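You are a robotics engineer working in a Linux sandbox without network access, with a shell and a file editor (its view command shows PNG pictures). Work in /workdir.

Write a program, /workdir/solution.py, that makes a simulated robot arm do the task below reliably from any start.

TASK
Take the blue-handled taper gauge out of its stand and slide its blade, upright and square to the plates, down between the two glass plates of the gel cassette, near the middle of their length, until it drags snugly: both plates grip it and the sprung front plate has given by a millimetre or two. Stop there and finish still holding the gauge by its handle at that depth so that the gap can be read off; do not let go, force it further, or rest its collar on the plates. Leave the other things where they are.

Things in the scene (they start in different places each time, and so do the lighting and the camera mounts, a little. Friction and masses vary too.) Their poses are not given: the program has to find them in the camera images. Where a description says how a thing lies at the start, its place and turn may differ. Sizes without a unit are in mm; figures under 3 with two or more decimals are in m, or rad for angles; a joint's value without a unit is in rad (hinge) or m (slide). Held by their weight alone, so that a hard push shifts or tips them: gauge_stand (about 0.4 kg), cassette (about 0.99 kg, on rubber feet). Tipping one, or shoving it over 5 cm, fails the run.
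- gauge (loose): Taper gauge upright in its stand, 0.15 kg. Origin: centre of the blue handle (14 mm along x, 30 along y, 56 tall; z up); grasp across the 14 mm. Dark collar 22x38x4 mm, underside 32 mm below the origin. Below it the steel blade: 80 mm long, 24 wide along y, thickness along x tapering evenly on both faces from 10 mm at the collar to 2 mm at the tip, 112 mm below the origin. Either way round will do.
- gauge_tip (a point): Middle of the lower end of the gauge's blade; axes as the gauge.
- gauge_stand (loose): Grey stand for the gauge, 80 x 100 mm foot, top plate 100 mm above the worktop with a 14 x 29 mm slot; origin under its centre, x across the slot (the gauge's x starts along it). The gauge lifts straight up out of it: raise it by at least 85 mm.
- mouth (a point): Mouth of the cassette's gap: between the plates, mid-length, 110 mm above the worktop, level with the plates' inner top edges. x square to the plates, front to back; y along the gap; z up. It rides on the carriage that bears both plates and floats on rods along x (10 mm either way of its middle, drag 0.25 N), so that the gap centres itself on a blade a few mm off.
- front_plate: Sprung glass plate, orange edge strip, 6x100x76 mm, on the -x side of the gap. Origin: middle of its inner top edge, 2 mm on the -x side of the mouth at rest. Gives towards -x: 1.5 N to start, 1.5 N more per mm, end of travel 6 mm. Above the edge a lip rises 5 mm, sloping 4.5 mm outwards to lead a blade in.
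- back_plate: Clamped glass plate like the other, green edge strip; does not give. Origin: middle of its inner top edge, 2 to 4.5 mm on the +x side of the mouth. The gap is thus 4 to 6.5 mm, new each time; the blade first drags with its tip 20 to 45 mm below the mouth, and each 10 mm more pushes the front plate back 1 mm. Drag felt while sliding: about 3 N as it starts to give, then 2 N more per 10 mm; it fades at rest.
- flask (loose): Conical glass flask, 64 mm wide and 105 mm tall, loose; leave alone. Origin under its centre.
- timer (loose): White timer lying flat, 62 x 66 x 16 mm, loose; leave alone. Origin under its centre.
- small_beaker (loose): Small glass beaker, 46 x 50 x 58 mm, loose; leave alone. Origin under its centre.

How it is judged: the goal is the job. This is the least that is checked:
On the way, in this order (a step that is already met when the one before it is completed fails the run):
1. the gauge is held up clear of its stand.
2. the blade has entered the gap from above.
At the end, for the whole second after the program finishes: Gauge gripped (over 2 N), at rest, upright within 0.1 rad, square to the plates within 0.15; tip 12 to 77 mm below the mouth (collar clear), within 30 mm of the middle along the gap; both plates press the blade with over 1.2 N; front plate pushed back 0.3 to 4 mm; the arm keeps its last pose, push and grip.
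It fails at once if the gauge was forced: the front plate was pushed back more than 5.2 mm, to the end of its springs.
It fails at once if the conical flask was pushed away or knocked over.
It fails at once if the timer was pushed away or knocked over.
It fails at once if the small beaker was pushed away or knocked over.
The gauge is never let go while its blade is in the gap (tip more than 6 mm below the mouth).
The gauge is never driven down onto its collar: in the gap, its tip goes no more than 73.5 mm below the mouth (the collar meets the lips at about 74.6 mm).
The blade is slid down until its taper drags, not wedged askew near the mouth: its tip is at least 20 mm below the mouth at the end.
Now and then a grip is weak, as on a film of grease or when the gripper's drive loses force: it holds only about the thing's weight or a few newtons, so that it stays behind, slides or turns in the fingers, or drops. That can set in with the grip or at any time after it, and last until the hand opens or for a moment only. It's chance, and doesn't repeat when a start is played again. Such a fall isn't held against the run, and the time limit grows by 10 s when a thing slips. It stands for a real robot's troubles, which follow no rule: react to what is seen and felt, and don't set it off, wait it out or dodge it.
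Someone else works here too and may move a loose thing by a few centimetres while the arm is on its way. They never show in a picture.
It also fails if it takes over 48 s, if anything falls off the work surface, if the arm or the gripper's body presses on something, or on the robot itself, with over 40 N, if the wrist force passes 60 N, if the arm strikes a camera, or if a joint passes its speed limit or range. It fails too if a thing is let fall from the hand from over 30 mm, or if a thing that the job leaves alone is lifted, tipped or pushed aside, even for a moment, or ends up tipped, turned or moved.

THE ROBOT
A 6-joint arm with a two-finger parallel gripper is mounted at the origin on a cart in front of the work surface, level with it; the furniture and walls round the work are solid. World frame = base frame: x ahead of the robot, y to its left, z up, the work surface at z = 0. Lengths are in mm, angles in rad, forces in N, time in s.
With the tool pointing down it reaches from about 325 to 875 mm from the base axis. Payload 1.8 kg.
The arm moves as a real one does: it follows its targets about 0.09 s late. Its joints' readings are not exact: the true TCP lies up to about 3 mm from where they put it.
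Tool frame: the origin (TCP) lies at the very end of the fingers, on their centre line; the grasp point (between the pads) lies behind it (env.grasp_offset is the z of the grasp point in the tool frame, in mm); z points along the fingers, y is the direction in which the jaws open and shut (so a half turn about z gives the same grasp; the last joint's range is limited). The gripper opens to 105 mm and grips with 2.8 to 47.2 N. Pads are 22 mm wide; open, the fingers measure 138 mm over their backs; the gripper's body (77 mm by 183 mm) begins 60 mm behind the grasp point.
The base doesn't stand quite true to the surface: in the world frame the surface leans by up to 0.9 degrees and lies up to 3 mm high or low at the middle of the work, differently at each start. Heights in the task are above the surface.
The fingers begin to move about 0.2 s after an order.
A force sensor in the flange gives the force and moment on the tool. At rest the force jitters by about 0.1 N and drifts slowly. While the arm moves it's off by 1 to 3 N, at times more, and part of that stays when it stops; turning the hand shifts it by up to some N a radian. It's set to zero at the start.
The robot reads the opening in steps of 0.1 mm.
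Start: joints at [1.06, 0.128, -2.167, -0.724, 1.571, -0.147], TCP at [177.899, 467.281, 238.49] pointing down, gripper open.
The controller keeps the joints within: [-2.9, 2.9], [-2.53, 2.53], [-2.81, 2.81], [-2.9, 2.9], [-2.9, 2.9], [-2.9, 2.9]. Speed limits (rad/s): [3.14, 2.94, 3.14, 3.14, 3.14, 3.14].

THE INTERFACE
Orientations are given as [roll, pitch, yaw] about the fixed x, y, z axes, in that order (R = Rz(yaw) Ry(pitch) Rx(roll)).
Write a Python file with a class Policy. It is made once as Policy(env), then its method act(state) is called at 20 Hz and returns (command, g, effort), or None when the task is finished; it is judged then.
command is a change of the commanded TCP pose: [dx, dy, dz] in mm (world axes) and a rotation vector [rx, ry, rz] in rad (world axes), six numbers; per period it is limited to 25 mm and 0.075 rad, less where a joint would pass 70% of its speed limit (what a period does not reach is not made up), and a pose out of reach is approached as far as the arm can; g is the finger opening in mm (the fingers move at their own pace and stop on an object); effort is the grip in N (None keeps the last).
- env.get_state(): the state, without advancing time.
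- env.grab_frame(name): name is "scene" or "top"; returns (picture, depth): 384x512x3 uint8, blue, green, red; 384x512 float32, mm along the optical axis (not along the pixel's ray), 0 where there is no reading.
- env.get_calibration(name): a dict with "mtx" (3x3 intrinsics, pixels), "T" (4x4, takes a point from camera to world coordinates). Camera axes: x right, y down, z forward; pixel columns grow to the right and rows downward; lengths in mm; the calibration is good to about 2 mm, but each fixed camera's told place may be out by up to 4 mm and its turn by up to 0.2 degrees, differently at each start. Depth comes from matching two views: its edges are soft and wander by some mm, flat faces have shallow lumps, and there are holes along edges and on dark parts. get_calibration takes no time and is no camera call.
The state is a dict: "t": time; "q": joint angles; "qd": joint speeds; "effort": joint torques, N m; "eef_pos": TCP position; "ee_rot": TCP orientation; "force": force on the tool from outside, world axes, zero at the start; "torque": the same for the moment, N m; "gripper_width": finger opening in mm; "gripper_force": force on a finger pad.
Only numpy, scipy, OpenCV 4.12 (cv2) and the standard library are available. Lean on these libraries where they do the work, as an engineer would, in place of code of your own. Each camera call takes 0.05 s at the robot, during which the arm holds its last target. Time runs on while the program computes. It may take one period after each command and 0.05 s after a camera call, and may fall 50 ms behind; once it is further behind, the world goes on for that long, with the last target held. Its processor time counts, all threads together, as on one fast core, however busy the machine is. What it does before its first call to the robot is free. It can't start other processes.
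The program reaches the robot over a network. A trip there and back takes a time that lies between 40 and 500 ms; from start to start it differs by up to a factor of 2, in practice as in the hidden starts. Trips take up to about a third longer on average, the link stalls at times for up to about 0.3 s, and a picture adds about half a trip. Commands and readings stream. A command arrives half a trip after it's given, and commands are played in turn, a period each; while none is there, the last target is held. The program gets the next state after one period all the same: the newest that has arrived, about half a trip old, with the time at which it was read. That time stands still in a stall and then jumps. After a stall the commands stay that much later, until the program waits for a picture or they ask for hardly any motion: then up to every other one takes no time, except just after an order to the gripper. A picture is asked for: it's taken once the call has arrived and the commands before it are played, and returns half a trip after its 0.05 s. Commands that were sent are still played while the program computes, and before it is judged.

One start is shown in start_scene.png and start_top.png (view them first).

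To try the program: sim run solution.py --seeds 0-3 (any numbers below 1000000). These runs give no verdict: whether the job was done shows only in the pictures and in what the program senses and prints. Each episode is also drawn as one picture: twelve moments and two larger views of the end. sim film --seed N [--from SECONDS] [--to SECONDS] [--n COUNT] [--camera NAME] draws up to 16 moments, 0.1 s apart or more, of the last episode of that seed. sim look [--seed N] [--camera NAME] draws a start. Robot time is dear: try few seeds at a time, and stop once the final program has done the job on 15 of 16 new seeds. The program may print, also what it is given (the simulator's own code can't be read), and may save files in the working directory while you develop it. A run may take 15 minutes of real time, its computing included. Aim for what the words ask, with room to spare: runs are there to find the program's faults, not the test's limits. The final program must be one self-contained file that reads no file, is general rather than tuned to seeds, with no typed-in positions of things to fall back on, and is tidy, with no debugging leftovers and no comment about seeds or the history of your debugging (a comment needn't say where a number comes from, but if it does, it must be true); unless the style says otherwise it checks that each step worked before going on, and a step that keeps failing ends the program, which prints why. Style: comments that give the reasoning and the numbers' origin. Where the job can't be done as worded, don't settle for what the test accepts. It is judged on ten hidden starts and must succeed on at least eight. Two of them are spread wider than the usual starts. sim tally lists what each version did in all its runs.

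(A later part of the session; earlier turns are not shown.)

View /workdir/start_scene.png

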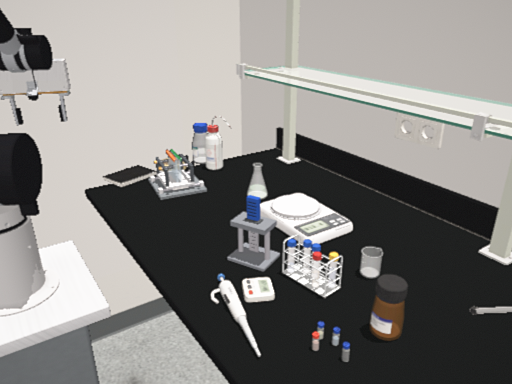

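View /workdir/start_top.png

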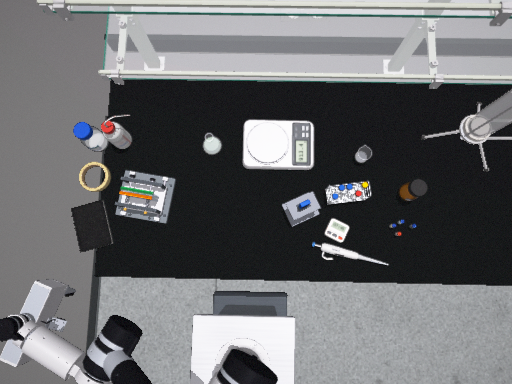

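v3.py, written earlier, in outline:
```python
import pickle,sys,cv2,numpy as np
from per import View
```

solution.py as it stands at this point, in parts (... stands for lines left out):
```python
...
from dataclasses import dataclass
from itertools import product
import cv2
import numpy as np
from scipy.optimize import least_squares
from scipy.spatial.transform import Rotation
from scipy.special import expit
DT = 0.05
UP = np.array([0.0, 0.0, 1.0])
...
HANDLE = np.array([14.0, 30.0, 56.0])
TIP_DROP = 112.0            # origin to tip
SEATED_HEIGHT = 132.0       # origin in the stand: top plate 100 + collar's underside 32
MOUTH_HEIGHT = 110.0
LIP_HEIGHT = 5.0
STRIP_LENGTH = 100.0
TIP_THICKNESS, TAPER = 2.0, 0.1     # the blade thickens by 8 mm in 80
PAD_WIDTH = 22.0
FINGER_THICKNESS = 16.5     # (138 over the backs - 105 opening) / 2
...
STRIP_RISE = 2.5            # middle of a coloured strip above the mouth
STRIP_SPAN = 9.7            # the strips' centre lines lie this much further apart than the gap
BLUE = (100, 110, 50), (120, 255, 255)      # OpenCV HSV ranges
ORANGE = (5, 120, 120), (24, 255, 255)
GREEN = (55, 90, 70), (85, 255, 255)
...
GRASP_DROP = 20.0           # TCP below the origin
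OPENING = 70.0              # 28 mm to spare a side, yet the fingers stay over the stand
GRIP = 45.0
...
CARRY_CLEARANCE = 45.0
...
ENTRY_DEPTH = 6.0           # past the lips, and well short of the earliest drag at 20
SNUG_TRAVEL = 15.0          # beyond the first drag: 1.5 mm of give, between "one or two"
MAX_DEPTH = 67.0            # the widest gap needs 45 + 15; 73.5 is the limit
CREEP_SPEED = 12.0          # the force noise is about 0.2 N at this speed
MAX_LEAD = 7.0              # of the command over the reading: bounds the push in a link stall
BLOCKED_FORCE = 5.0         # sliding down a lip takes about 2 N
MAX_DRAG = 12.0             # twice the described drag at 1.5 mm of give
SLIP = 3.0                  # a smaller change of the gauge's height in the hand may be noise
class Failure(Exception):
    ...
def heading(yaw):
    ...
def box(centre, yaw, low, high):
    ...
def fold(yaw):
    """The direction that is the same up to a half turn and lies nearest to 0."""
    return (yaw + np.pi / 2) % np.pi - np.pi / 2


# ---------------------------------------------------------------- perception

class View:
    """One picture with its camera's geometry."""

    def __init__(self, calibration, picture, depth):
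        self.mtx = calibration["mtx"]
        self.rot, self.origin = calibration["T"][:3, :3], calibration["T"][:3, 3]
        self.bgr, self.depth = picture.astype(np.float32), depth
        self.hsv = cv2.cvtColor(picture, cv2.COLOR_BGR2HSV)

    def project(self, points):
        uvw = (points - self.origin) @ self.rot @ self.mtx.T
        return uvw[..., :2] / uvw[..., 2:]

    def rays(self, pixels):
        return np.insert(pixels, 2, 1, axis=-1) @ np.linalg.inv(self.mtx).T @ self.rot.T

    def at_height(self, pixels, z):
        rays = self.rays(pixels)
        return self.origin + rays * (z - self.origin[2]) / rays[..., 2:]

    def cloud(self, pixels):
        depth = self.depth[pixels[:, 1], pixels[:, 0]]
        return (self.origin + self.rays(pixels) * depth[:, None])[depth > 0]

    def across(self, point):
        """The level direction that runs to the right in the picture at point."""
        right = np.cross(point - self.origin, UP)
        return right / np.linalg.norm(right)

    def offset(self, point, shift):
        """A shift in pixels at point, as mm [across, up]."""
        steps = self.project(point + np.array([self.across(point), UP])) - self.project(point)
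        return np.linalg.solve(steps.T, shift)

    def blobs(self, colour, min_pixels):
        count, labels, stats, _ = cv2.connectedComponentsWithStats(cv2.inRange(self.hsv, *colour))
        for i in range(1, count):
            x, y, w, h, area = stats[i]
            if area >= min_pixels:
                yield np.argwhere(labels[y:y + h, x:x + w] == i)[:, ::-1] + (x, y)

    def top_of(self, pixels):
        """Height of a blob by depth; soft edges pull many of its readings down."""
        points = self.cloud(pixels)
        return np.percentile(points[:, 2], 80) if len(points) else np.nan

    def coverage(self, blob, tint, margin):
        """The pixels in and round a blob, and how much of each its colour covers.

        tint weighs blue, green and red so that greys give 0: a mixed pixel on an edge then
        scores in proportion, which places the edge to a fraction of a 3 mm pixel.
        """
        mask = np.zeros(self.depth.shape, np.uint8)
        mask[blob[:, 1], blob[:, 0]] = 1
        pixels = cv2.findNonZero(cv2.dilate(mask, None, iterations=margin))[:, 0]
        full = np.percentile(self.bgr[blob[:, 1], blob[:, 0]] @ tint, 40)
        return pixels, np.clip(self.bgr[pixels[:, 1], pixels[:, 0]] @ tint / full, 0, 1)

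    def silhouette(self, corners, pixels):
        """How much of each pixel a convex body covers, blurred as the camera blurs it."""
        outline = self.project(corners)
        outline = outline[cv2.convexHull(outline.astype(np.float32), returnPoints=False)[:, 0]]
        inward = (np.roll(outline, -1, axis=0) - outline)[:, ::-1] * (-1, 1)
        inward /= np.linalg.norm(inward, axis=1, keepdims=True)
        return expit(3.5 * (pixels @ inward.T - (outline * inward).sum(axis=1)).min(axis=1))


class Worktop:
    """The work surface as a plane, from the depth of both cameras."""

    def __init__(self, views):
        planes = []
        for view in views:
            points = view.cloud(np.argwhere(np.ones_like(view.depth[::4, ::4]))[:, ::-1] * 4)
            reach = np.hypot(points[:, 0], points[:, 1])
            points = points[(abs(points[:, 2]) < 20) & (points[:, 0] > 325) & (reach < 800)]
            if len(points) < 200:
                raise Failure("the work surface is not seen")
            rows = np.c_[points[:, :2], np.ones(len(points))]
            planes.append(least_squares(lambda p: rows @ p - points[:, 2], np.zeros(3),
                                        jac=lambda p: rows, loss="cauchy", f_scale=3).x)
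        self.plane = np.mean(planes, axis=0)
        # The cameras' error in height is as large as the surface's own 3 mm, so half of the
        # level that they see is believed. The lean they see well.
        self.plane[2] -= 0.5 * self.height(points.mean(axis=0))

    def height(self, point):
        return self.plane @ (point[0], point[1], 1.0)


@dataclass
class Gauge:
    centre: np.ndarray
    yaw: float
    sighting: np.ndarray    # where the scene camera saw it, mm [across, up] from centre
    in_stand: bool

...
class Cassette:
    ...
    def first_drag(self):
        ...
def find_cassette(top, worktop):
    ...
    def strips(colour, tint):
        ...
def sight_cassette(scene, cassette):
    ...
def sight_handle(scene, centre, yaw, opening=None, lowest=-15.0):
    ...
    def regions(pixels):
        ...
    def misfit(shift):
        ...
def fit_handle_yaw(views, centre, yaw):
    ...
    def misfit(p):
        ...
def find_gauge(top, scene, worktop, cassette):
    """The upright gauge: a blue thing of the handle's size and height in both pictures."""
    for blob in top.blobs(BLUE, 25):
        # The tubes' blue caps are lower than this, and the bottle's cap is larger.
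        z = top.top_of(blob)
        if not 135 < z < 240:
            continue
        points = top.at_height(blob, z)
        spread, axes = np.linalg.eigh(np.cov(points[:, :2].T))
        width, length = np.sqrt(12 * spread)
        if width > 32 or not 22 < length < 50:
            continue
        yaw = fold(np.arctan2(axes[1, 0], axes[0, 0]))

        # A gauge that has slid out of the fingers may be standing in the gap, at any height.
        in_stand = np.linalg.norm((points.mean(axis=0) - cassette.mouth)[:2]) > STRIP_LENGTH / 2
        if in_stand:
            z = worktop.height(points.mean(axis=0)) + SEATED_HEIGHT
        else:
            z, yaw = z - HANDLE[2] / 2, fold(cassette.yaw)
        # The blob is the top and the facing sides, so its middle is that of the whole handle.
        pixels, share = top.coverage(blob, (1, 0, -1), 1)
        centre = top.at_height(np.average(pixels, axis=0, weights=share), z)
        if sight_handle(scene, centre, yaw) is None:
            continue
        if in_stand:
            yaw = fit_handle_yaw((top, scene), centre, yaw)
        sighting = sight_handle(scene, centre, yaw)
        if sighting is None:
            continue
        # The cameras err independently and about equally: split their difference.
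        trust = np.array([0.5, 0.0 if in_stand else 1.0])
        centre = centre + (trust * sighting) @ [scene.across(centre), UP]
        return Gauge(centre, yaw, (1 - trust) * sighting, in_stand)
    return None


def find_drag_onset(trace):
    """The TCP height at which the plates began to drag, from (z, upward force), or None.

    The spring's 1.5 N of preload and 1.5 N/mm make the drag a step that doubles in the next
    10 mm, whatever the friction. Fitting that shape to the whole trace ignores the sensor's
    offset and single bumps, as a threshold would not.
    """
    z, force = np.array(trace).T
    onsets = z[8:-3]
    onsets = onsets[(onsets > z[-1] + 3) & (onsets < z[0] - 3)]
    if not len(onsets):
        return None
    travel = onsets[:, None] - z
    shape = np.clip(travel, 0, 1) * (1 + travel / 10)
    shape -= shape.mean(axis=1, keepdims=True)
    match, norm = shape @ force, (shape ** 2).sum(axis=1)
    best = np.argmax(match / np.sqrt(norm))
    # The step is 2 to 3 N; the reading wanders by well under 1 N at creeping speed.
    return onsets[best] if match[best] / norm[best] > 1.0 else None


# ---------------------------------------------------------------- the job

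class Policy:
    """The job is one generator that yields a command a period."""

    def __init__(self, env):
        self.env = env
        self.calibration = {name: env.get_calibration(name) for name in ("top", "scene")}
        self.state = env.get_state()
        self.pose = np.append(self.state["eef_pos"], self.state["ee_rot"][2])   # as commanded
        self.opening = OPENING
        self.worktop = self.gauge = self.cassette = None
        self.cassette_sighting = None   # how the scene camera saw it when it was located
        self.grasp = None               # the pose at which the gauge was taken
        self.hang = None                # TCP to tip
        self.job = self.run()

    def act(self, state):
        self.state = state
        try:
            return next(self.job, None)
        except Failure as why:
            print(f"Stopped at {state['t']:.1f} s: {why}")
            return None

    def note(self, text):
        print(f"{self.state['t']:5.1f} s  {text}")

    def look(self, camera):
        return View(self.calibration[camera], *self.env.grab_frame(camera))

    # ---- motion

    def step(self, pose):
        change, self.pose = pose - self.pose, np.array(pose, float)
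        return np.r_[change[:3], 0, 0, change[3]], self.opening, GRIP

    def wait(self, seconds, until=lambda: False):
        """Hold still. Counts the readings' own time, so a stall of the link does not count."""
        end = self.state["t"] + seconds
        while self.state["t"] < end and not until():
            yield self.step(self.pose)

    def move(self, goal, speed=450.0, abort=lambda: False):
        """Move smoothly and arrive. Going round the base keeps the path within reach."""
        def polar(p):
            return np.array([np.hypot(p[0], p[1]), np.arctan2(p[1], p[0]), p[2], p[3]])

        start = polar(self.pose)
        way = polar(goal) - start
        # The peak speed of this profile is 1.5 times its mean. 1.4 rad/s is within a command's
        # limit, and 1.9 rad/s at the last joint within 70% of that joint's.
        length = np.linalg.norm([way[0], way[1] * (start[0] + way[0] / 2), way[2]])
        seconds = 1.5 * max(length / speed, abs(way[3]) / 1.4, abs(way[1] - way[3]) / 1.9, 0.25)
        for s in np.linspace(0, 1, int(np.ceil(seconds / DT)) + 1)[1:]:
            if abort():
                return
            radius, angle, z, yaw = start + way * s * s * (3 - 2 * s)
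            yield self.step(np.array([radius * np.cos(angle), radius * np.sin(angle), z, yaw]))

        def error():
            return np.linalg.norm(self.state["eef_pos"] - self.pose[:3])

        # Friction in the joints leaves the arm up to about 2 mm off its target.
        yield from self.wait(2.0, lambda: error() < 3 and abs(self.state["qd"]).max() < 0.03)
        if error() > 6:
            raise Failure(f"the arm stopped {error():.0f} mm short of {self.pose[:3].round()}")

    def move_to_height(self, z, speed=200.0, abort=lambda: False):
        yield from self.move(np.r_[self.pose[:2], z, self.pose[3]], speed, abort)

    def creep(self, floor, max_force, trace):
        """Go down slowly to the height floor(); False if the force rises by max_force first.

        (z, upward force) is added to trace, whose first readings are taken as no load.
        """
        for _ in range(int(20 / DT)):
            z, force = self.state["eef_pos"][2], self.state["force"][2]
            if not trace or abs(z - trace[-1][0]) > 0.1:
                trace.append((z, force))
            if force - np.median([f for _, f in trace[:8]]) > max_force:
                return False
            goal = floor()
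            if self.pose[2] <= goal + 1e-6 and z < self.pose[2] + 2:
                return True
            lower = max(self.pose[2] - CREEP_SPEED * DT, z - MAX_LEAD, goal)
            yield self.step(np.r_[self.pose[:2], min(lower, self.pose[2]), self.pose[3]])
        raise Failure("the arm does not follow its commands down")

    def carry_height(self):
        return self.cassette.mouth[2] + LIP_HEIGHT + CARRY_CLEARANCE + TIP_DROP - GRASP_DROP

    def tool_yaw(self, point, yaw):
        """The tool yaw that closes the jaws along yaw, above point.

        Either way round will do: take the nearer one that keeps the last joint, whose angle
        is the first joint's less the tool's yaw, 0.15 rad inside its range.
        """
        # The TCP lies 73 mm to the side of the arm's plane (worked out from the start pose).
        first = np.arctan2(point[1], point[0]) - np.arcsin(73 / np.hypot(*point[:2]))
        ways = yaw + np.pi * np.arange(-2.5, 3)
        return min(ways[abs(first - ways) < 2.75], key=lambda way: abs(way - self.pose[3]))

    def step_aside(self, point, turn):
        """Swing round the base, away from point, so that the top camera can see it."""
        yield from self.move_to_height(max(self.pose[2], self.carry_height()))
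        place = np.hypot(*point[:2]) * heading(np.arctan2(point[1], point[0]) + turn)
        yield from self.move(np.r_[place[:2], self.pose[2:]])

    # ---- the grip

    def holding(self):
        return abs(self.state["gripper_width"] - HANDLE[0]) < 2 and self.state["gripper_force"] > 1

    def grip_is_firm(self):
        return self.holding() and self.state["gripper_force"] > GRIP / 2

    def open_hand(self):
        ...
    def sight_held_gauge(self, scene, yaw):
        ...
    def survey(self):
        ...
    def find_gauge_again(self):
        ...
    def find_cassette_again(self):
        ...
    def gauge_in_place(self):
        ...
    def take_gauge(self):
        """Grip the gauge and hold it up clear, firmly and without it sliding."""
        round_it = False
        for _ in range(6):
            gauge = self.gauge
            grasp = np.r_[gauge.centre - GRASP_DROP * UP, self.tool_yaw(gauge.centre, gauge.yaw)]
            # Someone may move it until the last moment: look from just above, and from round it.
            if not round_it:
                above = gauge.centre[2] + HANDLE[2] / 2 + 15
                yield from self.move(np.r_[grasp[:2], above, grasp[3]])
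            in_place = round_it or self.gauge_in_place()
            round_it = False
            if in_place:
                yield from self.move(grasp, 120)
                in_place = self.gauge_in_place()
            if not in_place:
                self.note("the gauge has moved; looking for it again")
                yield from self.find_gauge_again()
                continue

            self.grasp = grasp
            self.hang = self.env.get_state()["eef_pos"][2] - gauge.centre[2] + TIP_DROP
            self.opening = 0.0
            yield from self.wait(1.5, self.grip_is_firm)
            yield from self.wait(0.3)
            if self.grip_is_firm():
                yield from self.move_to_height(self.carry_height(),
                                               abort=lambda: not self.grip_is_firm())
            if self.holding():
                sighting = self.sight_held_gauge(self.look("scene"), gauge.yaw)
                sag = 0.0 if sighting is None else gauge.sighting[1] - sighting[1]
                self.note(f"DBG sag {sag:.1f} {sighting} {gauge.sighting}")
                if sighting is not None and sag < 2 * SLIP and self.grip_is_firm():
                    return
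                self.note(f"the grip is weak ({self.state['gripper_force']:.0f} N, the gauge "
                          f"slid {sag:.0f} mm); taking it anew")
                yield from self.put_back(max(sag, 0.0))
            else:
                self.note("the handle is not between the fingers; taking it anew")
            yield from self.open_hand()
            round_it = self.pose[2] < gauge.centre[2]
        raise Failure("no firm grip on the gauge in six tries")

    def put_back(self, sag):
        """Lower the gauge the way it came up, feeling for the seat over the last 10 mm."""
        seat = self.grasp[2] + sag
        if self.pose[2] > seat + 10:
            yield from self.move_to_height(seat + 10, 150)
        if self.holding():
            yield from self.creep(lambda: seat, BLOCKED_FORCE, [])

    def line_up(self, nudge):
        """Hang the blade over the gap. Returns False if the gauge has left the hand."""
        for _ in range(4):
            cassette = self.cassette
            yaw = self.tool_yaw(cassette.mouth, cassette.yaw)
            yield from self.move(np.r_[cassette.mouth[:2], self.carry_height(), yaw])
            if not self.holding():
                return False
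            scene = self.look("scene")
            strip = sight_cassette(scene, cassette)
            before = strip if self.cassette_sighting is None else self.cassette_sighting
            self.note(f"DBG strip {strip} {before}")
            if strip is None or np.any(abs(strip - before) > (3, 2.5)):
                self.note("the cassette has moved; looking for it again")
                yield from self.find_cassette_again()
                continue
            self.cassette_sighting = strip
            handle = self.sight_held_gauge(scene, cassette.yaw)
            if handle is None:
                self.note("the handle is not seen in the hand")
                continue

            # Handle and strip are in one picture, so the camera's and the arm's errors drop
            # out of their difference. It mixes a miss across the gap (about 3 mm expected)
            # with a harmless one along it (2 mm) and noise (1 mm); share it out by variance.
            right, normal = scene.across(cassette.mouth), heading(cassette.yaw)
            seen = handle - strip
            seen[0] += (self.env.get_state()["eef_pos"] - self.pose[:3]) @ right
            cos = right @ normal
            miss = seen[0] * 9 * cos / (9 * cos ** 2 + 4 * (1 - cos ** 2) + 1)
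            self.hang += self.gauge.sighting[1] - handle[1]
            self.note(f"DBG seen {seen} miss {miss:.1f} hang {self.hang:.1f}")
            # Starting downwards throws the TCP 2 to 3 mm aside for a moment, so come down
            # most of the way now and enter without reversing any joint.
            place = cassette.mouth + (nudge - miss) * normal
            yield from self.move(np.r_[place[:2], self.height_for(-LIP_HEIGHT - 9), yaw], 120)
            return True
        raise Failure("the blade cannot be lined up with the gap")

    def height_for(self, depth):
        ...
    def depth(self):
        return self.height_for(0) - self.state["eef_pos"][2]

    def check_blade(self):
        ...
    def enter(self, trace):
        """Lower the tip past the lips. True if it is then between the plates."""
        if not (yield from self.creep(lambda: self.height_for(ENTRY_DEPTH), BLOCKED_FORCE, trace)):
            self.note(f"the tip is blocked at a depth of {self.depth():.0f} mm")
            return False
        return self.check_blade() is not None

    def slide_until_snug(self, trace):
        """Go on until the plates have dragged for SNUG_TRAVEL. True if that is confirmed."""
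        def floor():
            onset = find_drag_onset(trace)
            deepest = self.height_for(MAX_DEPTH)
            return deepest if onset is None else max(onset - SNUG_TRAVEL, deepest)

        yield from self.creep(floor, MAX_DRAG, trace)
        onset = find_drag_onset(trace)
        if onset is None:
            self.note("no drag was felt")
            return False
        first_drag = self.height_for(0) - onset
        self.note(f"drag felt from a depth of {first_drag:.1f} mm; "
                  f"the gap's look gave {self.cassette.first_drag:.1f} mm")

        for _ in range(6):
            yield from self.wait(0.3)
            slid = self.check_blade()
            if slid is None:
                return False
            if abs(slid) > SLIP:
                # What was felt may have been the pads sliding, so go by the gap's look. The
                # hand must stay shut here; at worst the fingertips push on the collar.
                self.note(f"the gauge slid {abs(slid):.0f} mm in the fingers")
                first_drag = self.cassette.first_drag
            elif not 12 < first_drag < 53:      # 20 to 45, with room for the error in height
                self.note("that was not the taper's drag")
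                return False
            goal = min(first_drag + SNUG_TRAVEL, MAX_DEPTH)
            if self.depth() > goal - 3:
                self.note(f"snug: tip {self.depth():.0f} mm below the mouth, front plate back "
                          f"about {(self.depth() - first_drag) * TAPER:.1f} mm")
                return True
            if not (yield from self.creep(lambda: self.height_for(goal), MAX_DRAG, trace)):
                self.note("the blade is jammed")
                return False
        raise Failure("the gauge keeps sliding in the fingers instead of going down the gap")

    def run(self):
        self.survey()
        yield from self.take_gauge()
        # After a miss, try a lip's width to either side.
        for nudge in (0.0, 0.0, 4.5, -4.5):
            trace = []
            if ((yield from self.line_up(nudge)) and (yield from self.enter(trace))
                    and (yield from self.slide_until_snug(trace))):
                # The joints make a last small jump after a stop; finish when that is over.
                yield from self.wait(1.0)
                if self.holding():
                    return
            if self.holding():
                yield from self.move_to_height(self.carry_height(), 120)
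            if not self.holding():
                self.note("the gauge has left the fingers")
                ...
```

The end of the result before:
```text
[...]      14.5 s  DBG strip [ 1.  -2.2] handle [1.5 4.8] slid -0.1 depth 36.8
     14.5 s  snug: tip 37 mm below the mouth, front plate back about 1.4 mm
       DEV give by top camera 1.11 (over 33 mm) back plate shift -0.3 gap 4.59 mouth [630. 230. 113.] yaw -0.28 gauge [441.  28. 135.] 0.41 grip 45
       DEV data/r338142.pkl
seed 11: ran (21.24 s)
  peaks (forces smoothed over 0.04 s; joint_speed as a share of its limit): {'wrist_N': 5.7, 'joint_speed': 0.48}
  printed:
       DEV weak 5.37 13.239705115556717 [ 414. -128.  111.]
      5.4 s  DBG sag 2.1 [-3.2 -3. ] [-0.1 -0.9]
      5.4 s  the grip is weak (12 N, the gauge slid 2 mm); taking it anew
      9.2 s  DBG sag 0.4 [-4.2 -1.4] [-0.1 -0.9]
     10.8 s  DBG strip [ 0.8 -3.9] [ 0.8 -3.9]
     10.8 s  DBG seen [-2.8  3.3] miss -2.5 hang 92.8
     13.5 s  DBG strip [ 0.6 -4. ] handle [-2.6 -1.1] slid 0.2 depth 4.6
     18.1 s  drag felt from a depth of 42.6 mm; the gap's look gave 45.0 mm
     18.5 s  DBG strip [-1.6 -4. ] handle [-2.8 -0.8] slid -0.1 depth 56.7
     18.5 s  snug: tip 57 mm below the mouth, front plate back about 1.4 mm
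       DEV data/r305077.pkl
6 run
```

```bash
cd /workdir; sed -i 's/abs(strip - before) > (3, 2.5)/abs(strip - before) > (4, 3.2)/' solution.py
cat > inj.py <<'E'

_Dev=Policy
class Policy(_Dev):
    t0=None; done=False
    def act(s,st):
        r=super().act(st)
        if r is None: return r
        mode=MODES[int(s.calibration['top']['T'][0,3]*1000)]
        c,g,e=r; p=st['eef_pos']; held=g==0 and abs(st['gripper_width']-14)<1
        dc=np.linalg.norm((p-s.cassette.mouth)[:2])
        if s.t0 is None and held and {'weak':dc<150,'lift':p[2]>165,'over':dc<10 and p[2]<222,'carry':dc<200}[mode]:
            s.t0=st['t']; print('   INJECT',mode,s.t0,p)
        if s.t0 is not None and not s.done:
            if g>0: s.done=True
            elif mode=='weak': e=2.8
            elif st['t']<s.t0+.6: g=17
        return c,g,e
MODES={335017:'weak',327658:'lift',321773:'over',338142:'carry',305077:'over',349632:'carry'}
E
cat solution.py devtail.py inj.py > devi.py; sim run devi.py --seeds 6,7,9,10 | grep -v DBG
```

```text
seed 6: ran (17.74 s)
  peaks (forces smoothed over 0.04 s; joint_speed as a share of its limit): {'wrist_N': 5.49, 'joint_speed': 0.29}
  printed:
       INJECT weak 7.6 [516.8  54.9 257.2]
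       DEV weak 7.7 2.8358757868409157 [520.  97. 257.]
     14.8 s  drag felt from a depth of 35.2 mm; the gap's look gave 36.7 mm
     15.1 s  snug: tip 49 mm below the mouth, front plate back about 1.4 mm
       DEV give by top camera 1.59 (over 9 mm) back plate shift -0.9 gap 5.67 mouth [515. 185. 113.] yaw -0.10 gauge [ 457. -126.  135.] -0.39 grip 3
       DEV data/r335017.pkl
seed 7: ran (24.7 s, 0.05 s of it while the program computed)
  peaks (forces smoothed over 0.04 s; joint_speed as a share of its limit): {'wrist_N': 3.01, 'joint_speed': 0.35}
  printed:
       INJECT lift 5.925 [ 447.2 -125.   168. ]
       DEV weak 6.22 4.882055819034576 [ 448. -125.  226.]
      6.2 s  the grip is weak (5 N, the gauge slid 50 mm); taking it anew
     21.7 s  drag felt from a depth of 40.1 mm; the gap's look gave 40.2 mm
     22.0 s  snug: tip 55 mm below the mouth, front plate back about 1.5 mm
       DEV give by top camera 1.96 (over 16 mm) back plate shift 1.4 gap 6.02 mouth [449. 284. 116.] yaw -0.22 gauge [ 450. -127.  132.] -0.07 grip 45
       DEV data/r327658.pkl
seed 9: ran (32.76 s)
  peaks (forces smoothed over 0.04 s; joint_speed as a share of its limit): {'wrist_N': 7.77, 'joint_speed': 0.35}
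  printed:
       INJECT over 8.6667 [456.6 284.3 219.5]
       DEV weak 9.02 0.0 [455. 284. 215.]
     10.6 s  the handle is not seen in the hand
     10.6 s  the gauge has left the fingers
     29.7 s  drag felt from a depth of 39.7 mm; the gap's look gave 44.6 mm
     30.0 s  snug: tip 54 mm below the mouth, front plate back about 1.4 mm
       DEV give by top camera 1.29 (over 17 mm) back plate shift 1.5 gap 6.46 mouth [461. 285. 111.] yaw 0.22 gauge [459. 286. 158.] 0.22 grip 45
       DEV data/r321773.pkl
seed 10: ran (15.68 s)
  peaks (forces smoothed over 0.04 s; joint_speed as a share of its limit): {'wrist_N': 6.2, 'joint_speed': 0.51}
  printed:
       DEV weak 5.1 27.27761149406433 [442.  28. 116.]
       INJECT carry 7.4833 [519.7  82.8 258.1]
      8.3 s  the gauge has left the fingers
    Stopped at 13.4 s: the gauge is not standing anywhere; it cannot be taken if it has toppled
       DEV give by top camera -0.04 (over 91 mm) back plate shift -0.0 gap 4.58 mouth [630. 230. 113.] yaw -0.28 gauge [441.  28. 135.] 0.41 grip 0
       DEV data/r338142.pkl
seed 6 drawn, picture: /workdir/pics/film_24_6.png
seed 7 drawn, picture: /workdir/pics/film_24_7.png
seed 9 drawn, picture: /workdir/pics/film_24_9.png
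seed 10 drawn, picture: /workdir/pics/film_24_10.png
4 run
```

View /workdir/pics/film_24_10.png

View /workdir/pics/film_24_9.png

```bash
cd /workdir; cat > v6.py <<'E'
import sys
from v3 import *
pl=[]
for f in sys.argv[1:]:
    d=pickle.load(open(f'data/r{f}.pkl','rb')); L=d['log']; t=np.array([l['t'] for l in L])
    pl+=[('F '+f,t,[l['force'] for l in L]),('z',t,[l['eef_pos'][2] for l in L]),('grip',t,[(l['gripper_force'],l['gripper_width']) for l in L])]
cv2.imwrite('pics/b.png',plot(pl,H=150))
E
python3 v6.py 321773 338142 327658
```

View /workdir/pics/b.png

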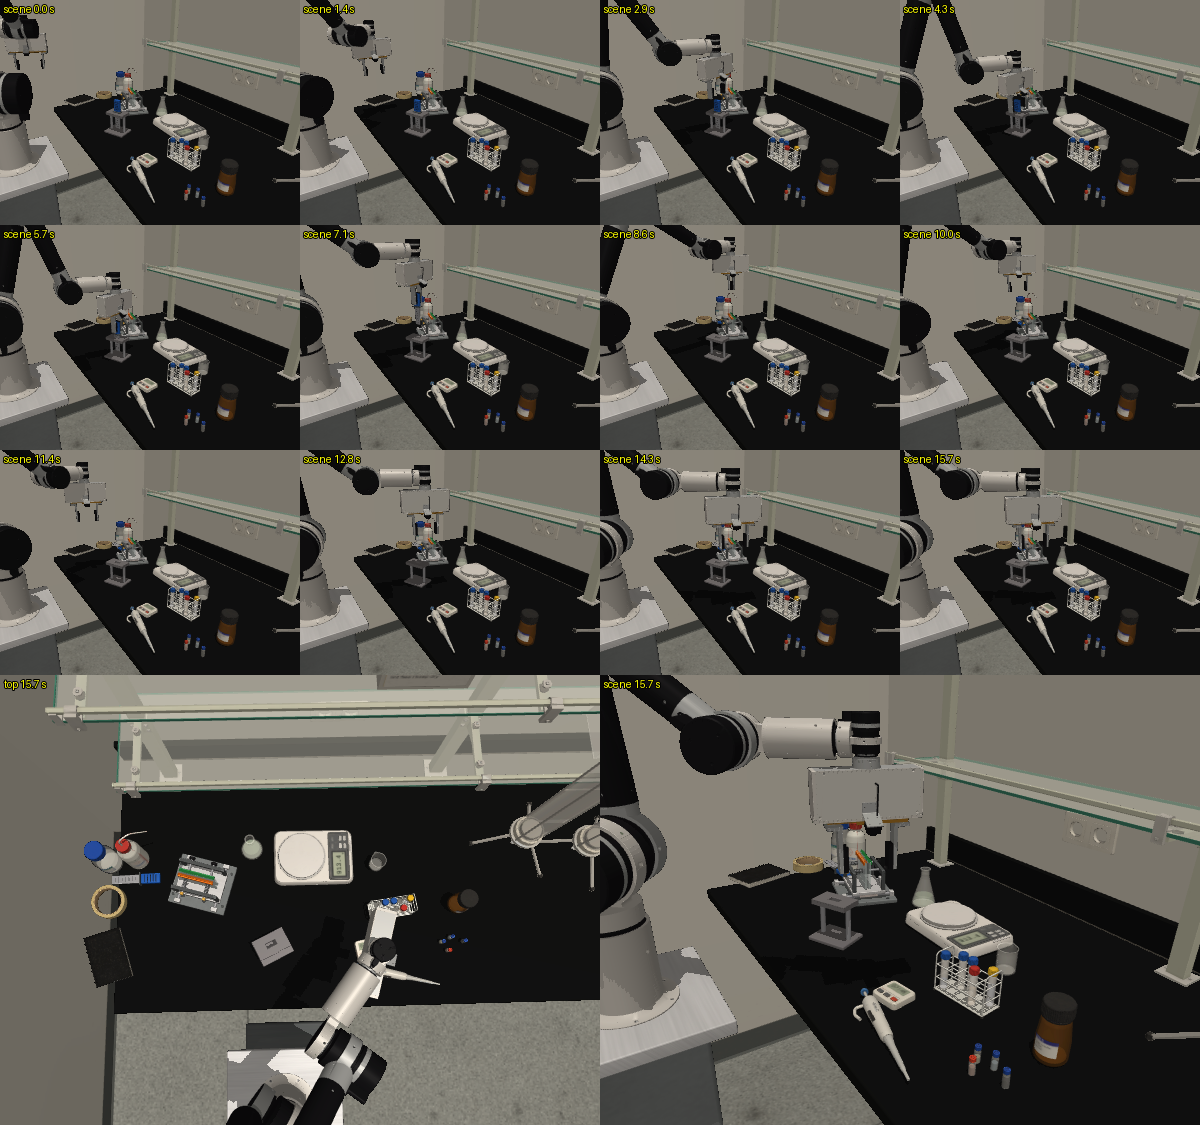

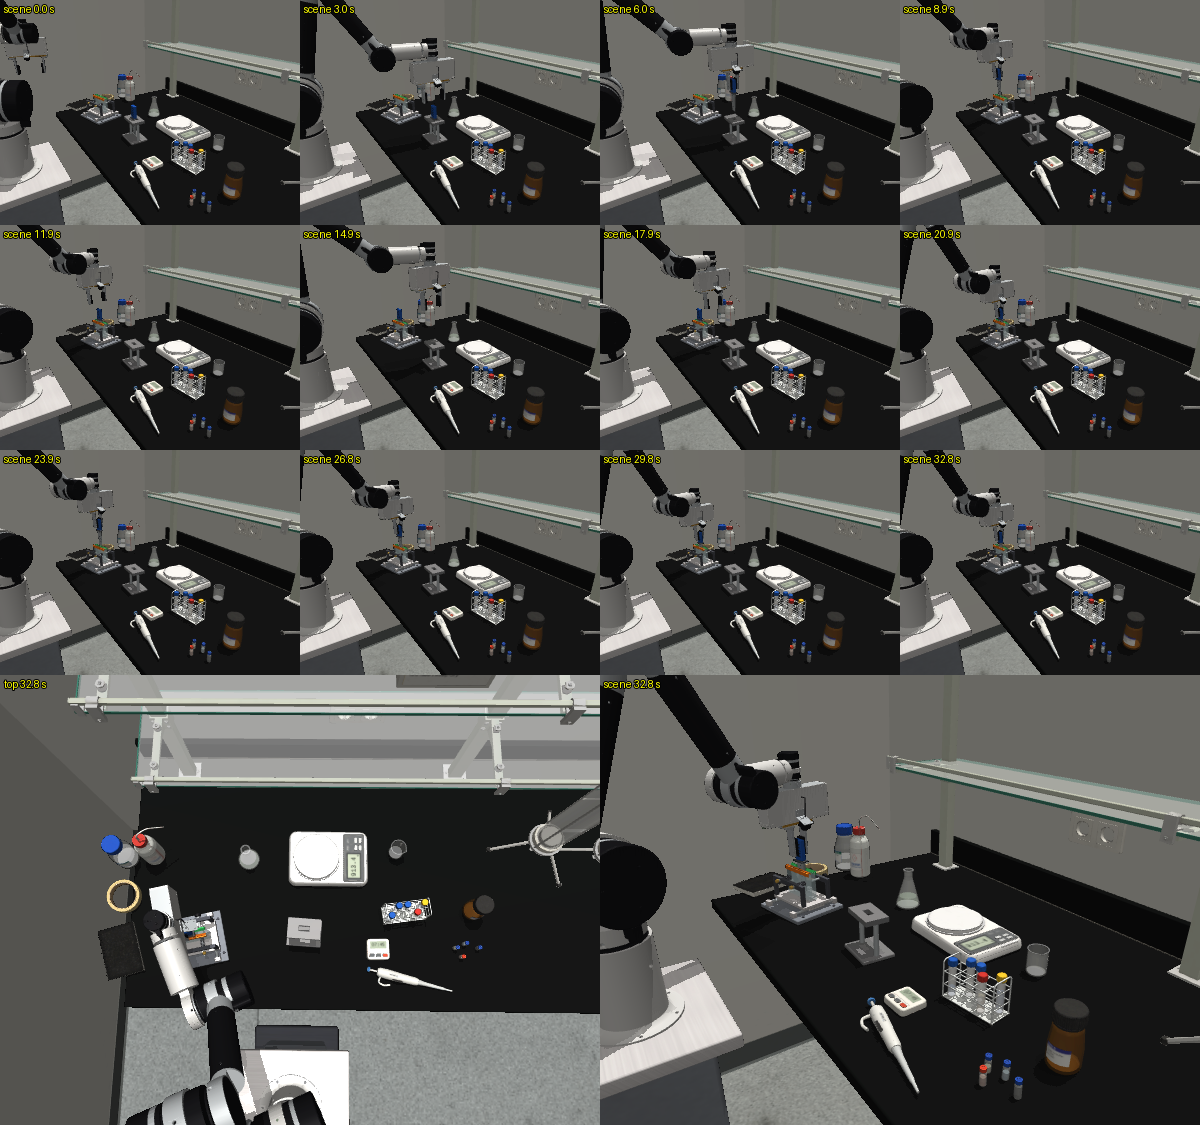

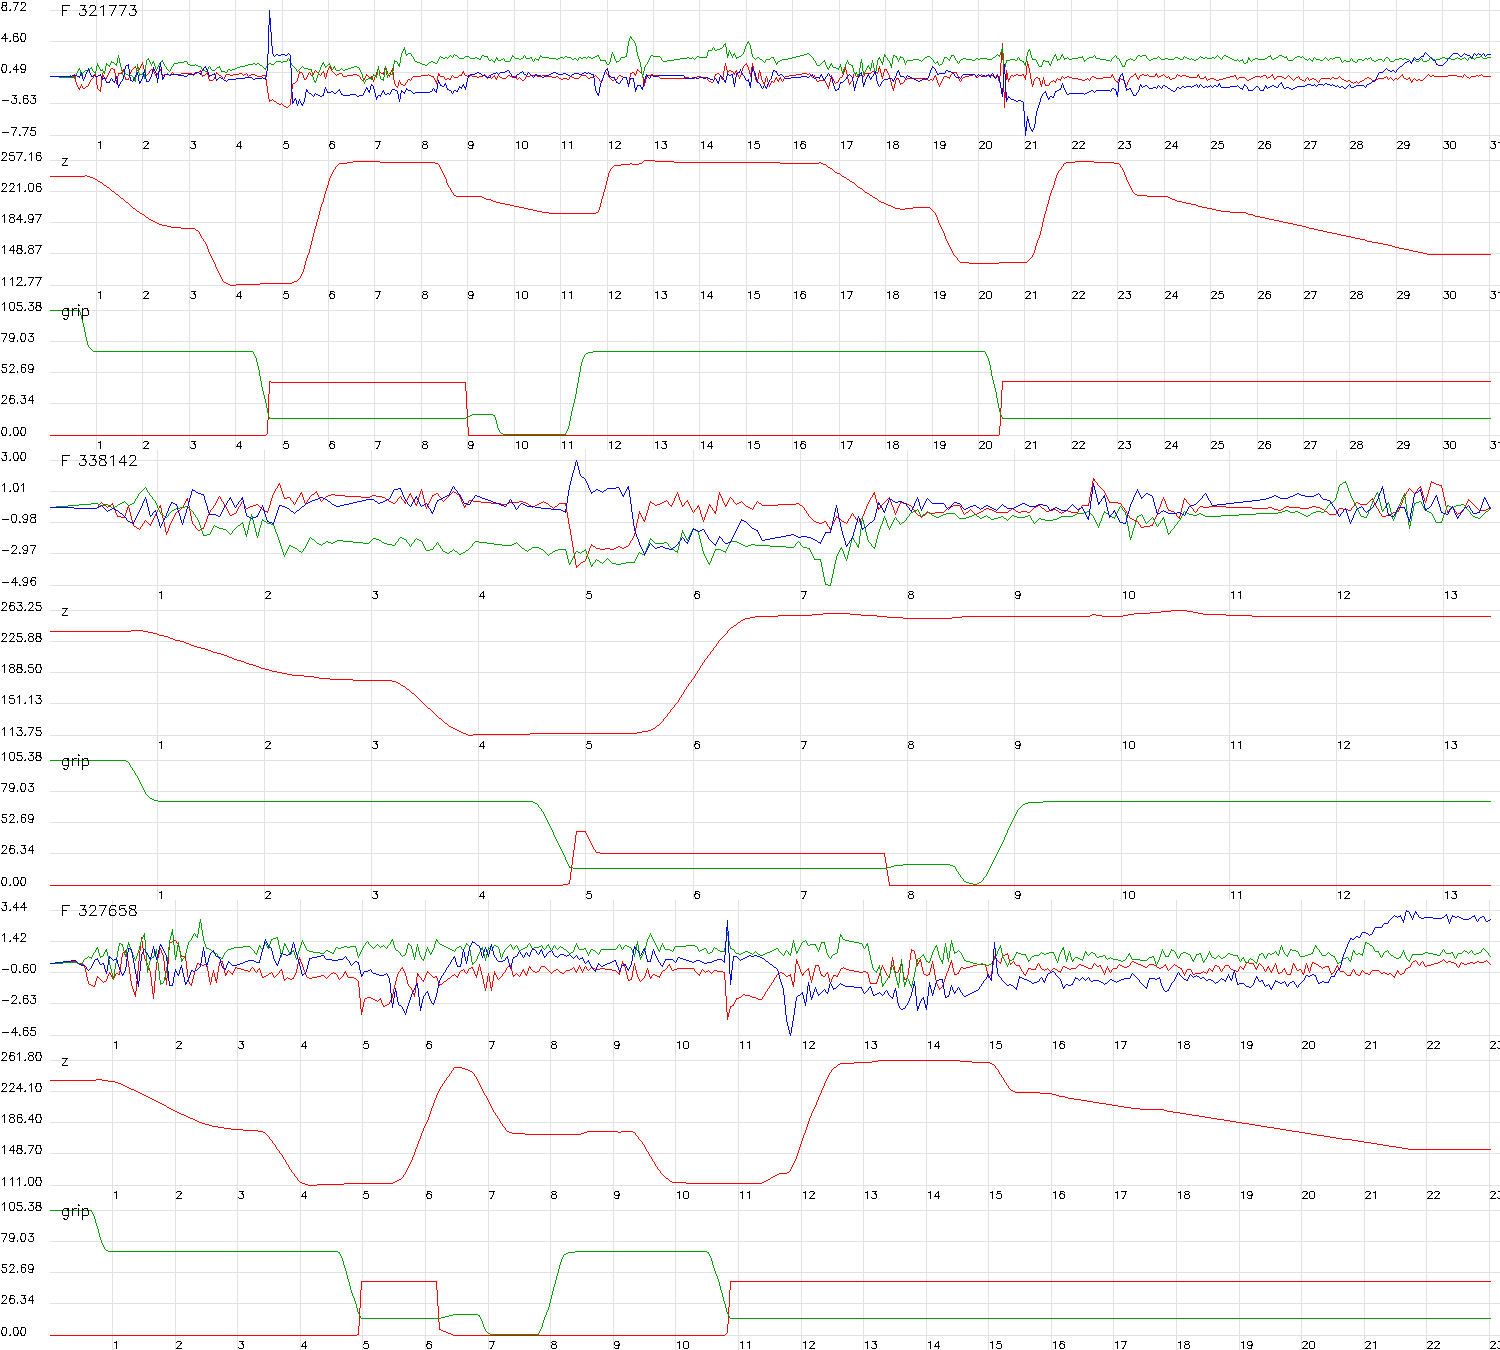

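```bash
cd /workdir; cat > e4.py <<'E'
exec(open('ed.py').read())
between('    def creep(','    def carry_height','''    def creep(self, floor, max_force, trace, speed=CREEP_SPEED):
        """Lower the gauge by feel to the TCP height floor().

        Returns False if the force rises by max_force first or the fingers shut on nothing.
        (z, upward force) is added to trace, whose first readings are taken as no load.
        """
        for _ in range(int(20 / DT)):
            z, force = self.state["eef_pos"][2], self.state["force"][2]
            if not trace or abs(z - trace[-1][0]) > 0.1:
                trace.append((z, force))
            if (force - np.median([f for _, f in trace[:8]]) > max_force
                    or self.state["gripper_width"] < HANDLE[0] - 2):
                # Take back the command's lead, or the arm would go on pushing.
                yield self.step(np.r_[self.pose[:2], z, self.pose[3]])
                return False
            goal = floor()
            if self.pose[2] <= goal + 0.1 and z < self.pose[2] + 2:
                return True
            lower = max(self.pose[2] - speed * DT, z - MAX_LEAD, goal)
            yield self.step(np.r_[self.pose[:2], min(lower, self.pose[2]), self.pose[3]])
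        raise Failure("the arm does not follow its commands down")

''')
between('    def step_aside','    # ---- the grip','''    def step_aside(self, point, turn):
        """Swing round the base, away from point, so that the top camera can see it."""
        if self.pose[2] < self.carry_height() - 5:
            yield from self.move_to_height(self.carry_height())
        # Within 500 mm of the base the hand keeps well clear of the shelf behind the bench.
        place = min(np.hypot(*point[:2]), 500) * heading(np.arctan2(point[1], point[0]) + turn)
        yield from self.move(np.r_[place[:2], self.pose[2:]])

''')
rep('''        return self.holding() and self.state["gripper_force"] > GRIP / 2
''','''        # A sound grip reads within 1% of the order, so a small loss already means trouble.
        return self.holding() and self.state["gripper_force"] > 0.95 * GRIP
''')
rep('self.put_back(max(sag, 0.0))','self.put_back()')
between('    def put_back','    def line_up','''    def put_back(self):
        """Lower the gauge the way it came up, feeling for its seat.

        The quick part ends above the seated handle: should the gauge drop out meanwhile, the
        shut fingers do not strike it.
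        """
        if self.pose[2] > self.above_handle():
            yield from self.move_to_height(self.above_handle())
        yield from self.creep(lambda: self.grasp[2], BLOCKED_FORCE, [], 2 * CREEP_SPEED)

''')
rep('''                above = gauge.centre[2] + HANDLE[2] / 2 + 15
                yield from self.move(np.r_[grasp[:2], above, grasp[3]])
''','''                yield from self.move(np.r_[grasp[:2], self.above_handle(), grasp[3]])
''')
rep('''    def tool_yaw(''','''    def above_handle(self):
        return self.gauge.centre[2] + HANDLE[2] / 2 + 12

    def tool_yaw(''')
rep("    in_stand: bool\n","")
rep("(1 - trust) * sighting, in_stand)","(1 - trust) * sighting)")
between('    def slide_until_snug','    def run(','''    def slide_until_snug(self, trace):
        """Go on until the plates have dragged for SNUG_TRAVEL. True if that is confirmed."""
        def floor():
            if first_drag is not None:
                return self.height_for(min(first_drag + SNUG_TRAVEL, MAX_DEPTH))
            # Pause for a look soon after the drag begins: had the gauge slid down unnoticed,
            # the full travel would drive it onto its collar.
            onset = find_drag_onset(trace)
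            return max(self.height_for(MAX_DEPTH), -np.inf if onset is None else onset - 6)

        first_drag, slipped = None, False
        for _ in range(8):
            if self.pose[2] < floor():
                yield from self.move_to_height(floor(), 2 * CREEP_SPEED)
            elif not (yield from self.creep(floor, MAX_DRAG, trace)):
                self.note("the blade is blocked" if self.holding() else "the grip is lost")
                return False
            slid = self.check_blade()
            if slid is None:
                return False
            if abs(slid) > SLIP:
                self.note(f"the gauge slid {abs(slid):.0f} mm in the fingers")
                slipped = True

            if slipped:
                # What was felt may have been the pads sliding, so go by the gap's look. The
                # hand must stay shut here; at worst the fingertips push on the collar.
                first_drag = self.cassette.first_drag
            else:
                onset = find_drag_onset(trace)
                first_drag = None if onset is None else self.height_for(0) - onset
            if first_drag is None:
                if self.depth() > MAX_DEPTH - 4:
                    self.note("no drag was felt")
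                    return False
                continue
            if not 12 < first_drag < 55:    # 20 to 45, with room for the error in height
                self.note(f"what was felt at {first_drag:.0f} mm is not the taper's drag")
                return False

            # If it has slid too deep, draw it back, but only with a grip that can do so.
            give = (self.depth() - first_drag) * TAPER
            if give > 1.2 and (give < 2.0 or not self.grip_is_firm()):
                self.note(f"the tip is {self.depth():.0f} mm below the mouth and the front plate "
                          f"has given about {give:.1f} mm")
                self.note(f"DBG first drag {first_drag:.1f} look {self.cassette.first_drag:.1f}")
                return True
        raise Failure("the gauge does not come to a snug depth in the gap")

''')
rep('''        return self.height_for(0) - self.state["eef_pos"][2]''','''        return self.height_for(0) - self.env.get_state()["eef_pos"][2]''')
open('solution.py','w').write(s)
E
python3 e4.py
cat > inj.py <<'E'

_Dev=Policy
class Policy(_Dev):
    t0=None; done=False; extra=0
    def act(s,st):
        r=super().act(st)
        if r is None: return r
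        mode=MODES[int(s.calibration['top']['T'][0,3]*1000)]
        c,g,e=r; p=st['eef_pos']; held=g==0 and abs(st['gripper_width']-14)<1
        dc=np.linalg.norm((p-s.cassette.mouth)[:2])
        dep=s.depth() if held and dc<15 and s.hang else -99
        if s.t0 is None and held and {'weaklift':p[2]>200,'up':dep>s.cassette.first_drag-6,'down':dep>9,'miss':False}[mode]:
            s.t0=st['t']; print('   INJECT',mode,s.t0,p)
        if s.t0 is not None and not s.done:
            if g>0: s.done=True
            elif mode=='weaklift': e=20
            elif mode=='up' and st['t']<s.t0+1.0: g=14.6
            elif mode=='down' and st['t']<s.t0+.2: g=14.6
        return c,g,e
    def line_up(s,nudge):
        if MODES[int(s.calibration['top']['T'][0,3]*1000)]=='miss' and not s.done:
            s.done=True; nudge=9.5
        return (yield from super().line_up(nudge))
MODES={335017:'up',327658:'weaklift',321773:'miss',338142:'down'}
E
cat solution.py devtail.py inj.py > devi.py; sim run devi.py --seeds 6,7,9,10 | grep -v drawn;  python3 v6.py 335017 321773 338142
```

View /workdir/pics/b.png

```text
seed 6: ran (18.68 s, 0.05 s of it while the program computed)
  peaks (forces smoothed over 0.04 s; joint_speed as a share of its limit): {'wrist_N': 5.59, 'joint_speed': 0.29}
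  printed:
      6.6 s  DBG sag 2.4 [0.4 2.3] [-1.6  4.7]
      8.1 s  DBG strip [-2.6  0. ] [-2.6  0.3]
      8.1 s  DBG seen [3.6 2.6] miss 3.2 hang 93.3
     10.7 s  DBG strip [-3.6 -0.5] handle [0.2 5.2] slid -0.5 depth 5.0
       INJECT up 13.25 [512.  185.8 175.3]
       DEV weak 13.55 0.9152568317949772 [512. 186. 172.]
     15.3 s  DBG strip [-4.8 -0.3] handle [ 0.5 13.5] slid -8.8 depth 47.6
     15.3 s  the gauge slid 9 mm in the fingers
     15.9 s  DBG strip [-5.  -0.1] handle [0.5 4.9] slid -0.2 depth 51.0
     15.9 s  the tip is 51 mm below the mouth and the front plate has given about 1.4 mm
     15.9 s  DBG first drag 36.7 look 36.7
       DEV give by top camera 1.17 (over 6 mm) back plate shift -1.3 gap 5.67 mouth [515. 185. 113.] yaw -0.10 gauge [ 457. -126.  135.] -0.39 grip 45
       DEV data/r335017.pkl
seed 7: ran (25.57 s)
  peaks (forces smoothed over 0.04 s; joint_speed as a share of its limit): {'wrist_N': 4.08, 'joint_speed': 0.35}
  printed:
       INJECT weaklift 6.075 [ 447.8 -125.3  207.9]
       DEV weak 6.17 19.903703033924103 [ 448. -125.  226.]
      6.2 s  DBG sag 10.8 [ -0.7 -11.9] [-1.6 -1.1]
      6.2 s  the grip is weak (20 N, the gauge slid 11 mm); taking it anew
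     13.5 s  DBG sag -0.2 [-1.  -0.9] [-1.6 -1.1]
     15.4 s  DBG strip [-1.1 -6.7] [-1.5 -4.8]
     15.4 s  DBG seen [1.8 6.9] miss 1.6 hang 91.2
     18.2 s  DBG strip [-1.2 -6.8] handle [ 0.3 -0.5] slid -0.5 depth 4.9
     21.8 s  DBG strip [-2.1 -6.3] handle [ 0.2 -1.5] slid 0.4 depth 44.7
     22.8 s  DBG strip [-2.3 -6.4] handle [ 0.3 -0.9] slid -0.2 depth 53.6
     22.8 s  the tip is 54 mm below the mouth and the front plate has given about 1.4 mm
     22.8 s  DBG first drag 39.9 look 40.2
       DEV give by top camera 1.42 (over 18 mm) back plate shift 0.2 gap 6.02 mouth [449. 284. 116.] yaw -0.22 gauge [ 450. -127.  132.] -0.07 grip 45
       DEV data/r327658.pkl
seed 9: ran (23.84 s, 0.05 s of it while the program computed)
  peaks (forces smoothed over 0.04 s; joint_speed as a share of its limit): {'wrist_N': 12.09, 'joint_speed': 0.35}
  printed:
      6.3 s  DBG sag 0.6 [-1.4  0.4] [-4.3  0.9]
      7.9 s  DBG strip [-8.4 -2.2] [-8.7 -1.8]
      7.9 s  DBG seen [8.3 4.8] miss 7.4 hang 89.5
      9.9 s  the tip is blocked at a depth of -7 mm
     11.1 s  DBG strip [-12.5  -3.3] [-8.4 -2.2]
     11.1 s  the cassette has moved; looking for it again
     13.6 s  DBG strip [-8.1 -2.3] [-8.1 -2.3]
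     13.6 s  DBG seen [8.8 3.3] miss 7.8 hang 89.4
     16.3 s  DBG strip [-8.1 -2.3] handle [-0.9  1. ] slid -0.0 depth 5.3
     20.0 s  DBG strip [-9.9 -2.2] handle [-1.1  1.2] slid -0.3 depth 44.9
     21.1 s  DBG strip [-10.2  -2.2] handle [-1.1  0.7] slid 0.2 depth 54.5
     21.1 s  the tip is 54 mm below the mouth and the front plate has given about 1.4 mm
     21.1 s  DBG first drag 40.1 look 45.0
       DEV give by top camera 1.06 (over 21 mm) back plate shift -1.2 gap 6.51 mouth [456. 284. 111.] yaw 0.22 gauge [484. -27. 134.] -0.08 grip 45
       DEV data/r321773.pkl
seed 10: ran (16.42 s)
  peaks (forces smoothed over 0.04 s; joint_speed as a share of its limit): {'wrist_N': 5.79, 'joint_speed': 0.51}
  printed:
      6.5 s  DBG sag 0.3 [0.4 4.4] [-0.4  4.7]
      8.2 s  DBG strip [ 1.5 -1.2] [ 1.  -0.1]
      8.2 s  DBG seen [0.2 5.3] miss 0.2 hang 91.8
     11.0 s  DBG strip [ 1.4 -1. ] handle [1.3 6. ] slid -1.2 depth 4.1
       INJECT down 11.8917 [629.6 230.4 194.1]
       DEV weak 12.24 0.043279967503622174 [630. 230. 190.]
     12.6 s  DBG strip [ 1.2 -1.4] handle [  1.1 -10.6] slid 15.3 depth 33.4
     12.6 s  the gauge slid 15 mm in the fingers
     13.6 s  DBG strip [ 1.8 -2.8] handle [1.3 4.7] slid 0.0 depth 40.1
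     13.6 s  the tip is 40 mm below the mouth and the front plate has given about 1.4 mm
     13.6 s  DBG first drag 25.9 look 25.9
       DEV give by top camera 1.49 (over 34 mm) back plate shift 0.7 gap 4.59 mouth [630. 230. 113.] yaw -0.28 gauge [441.  28. 135.] 0.41 grip 45
       DEV data/r338142.pkl
4 run
```

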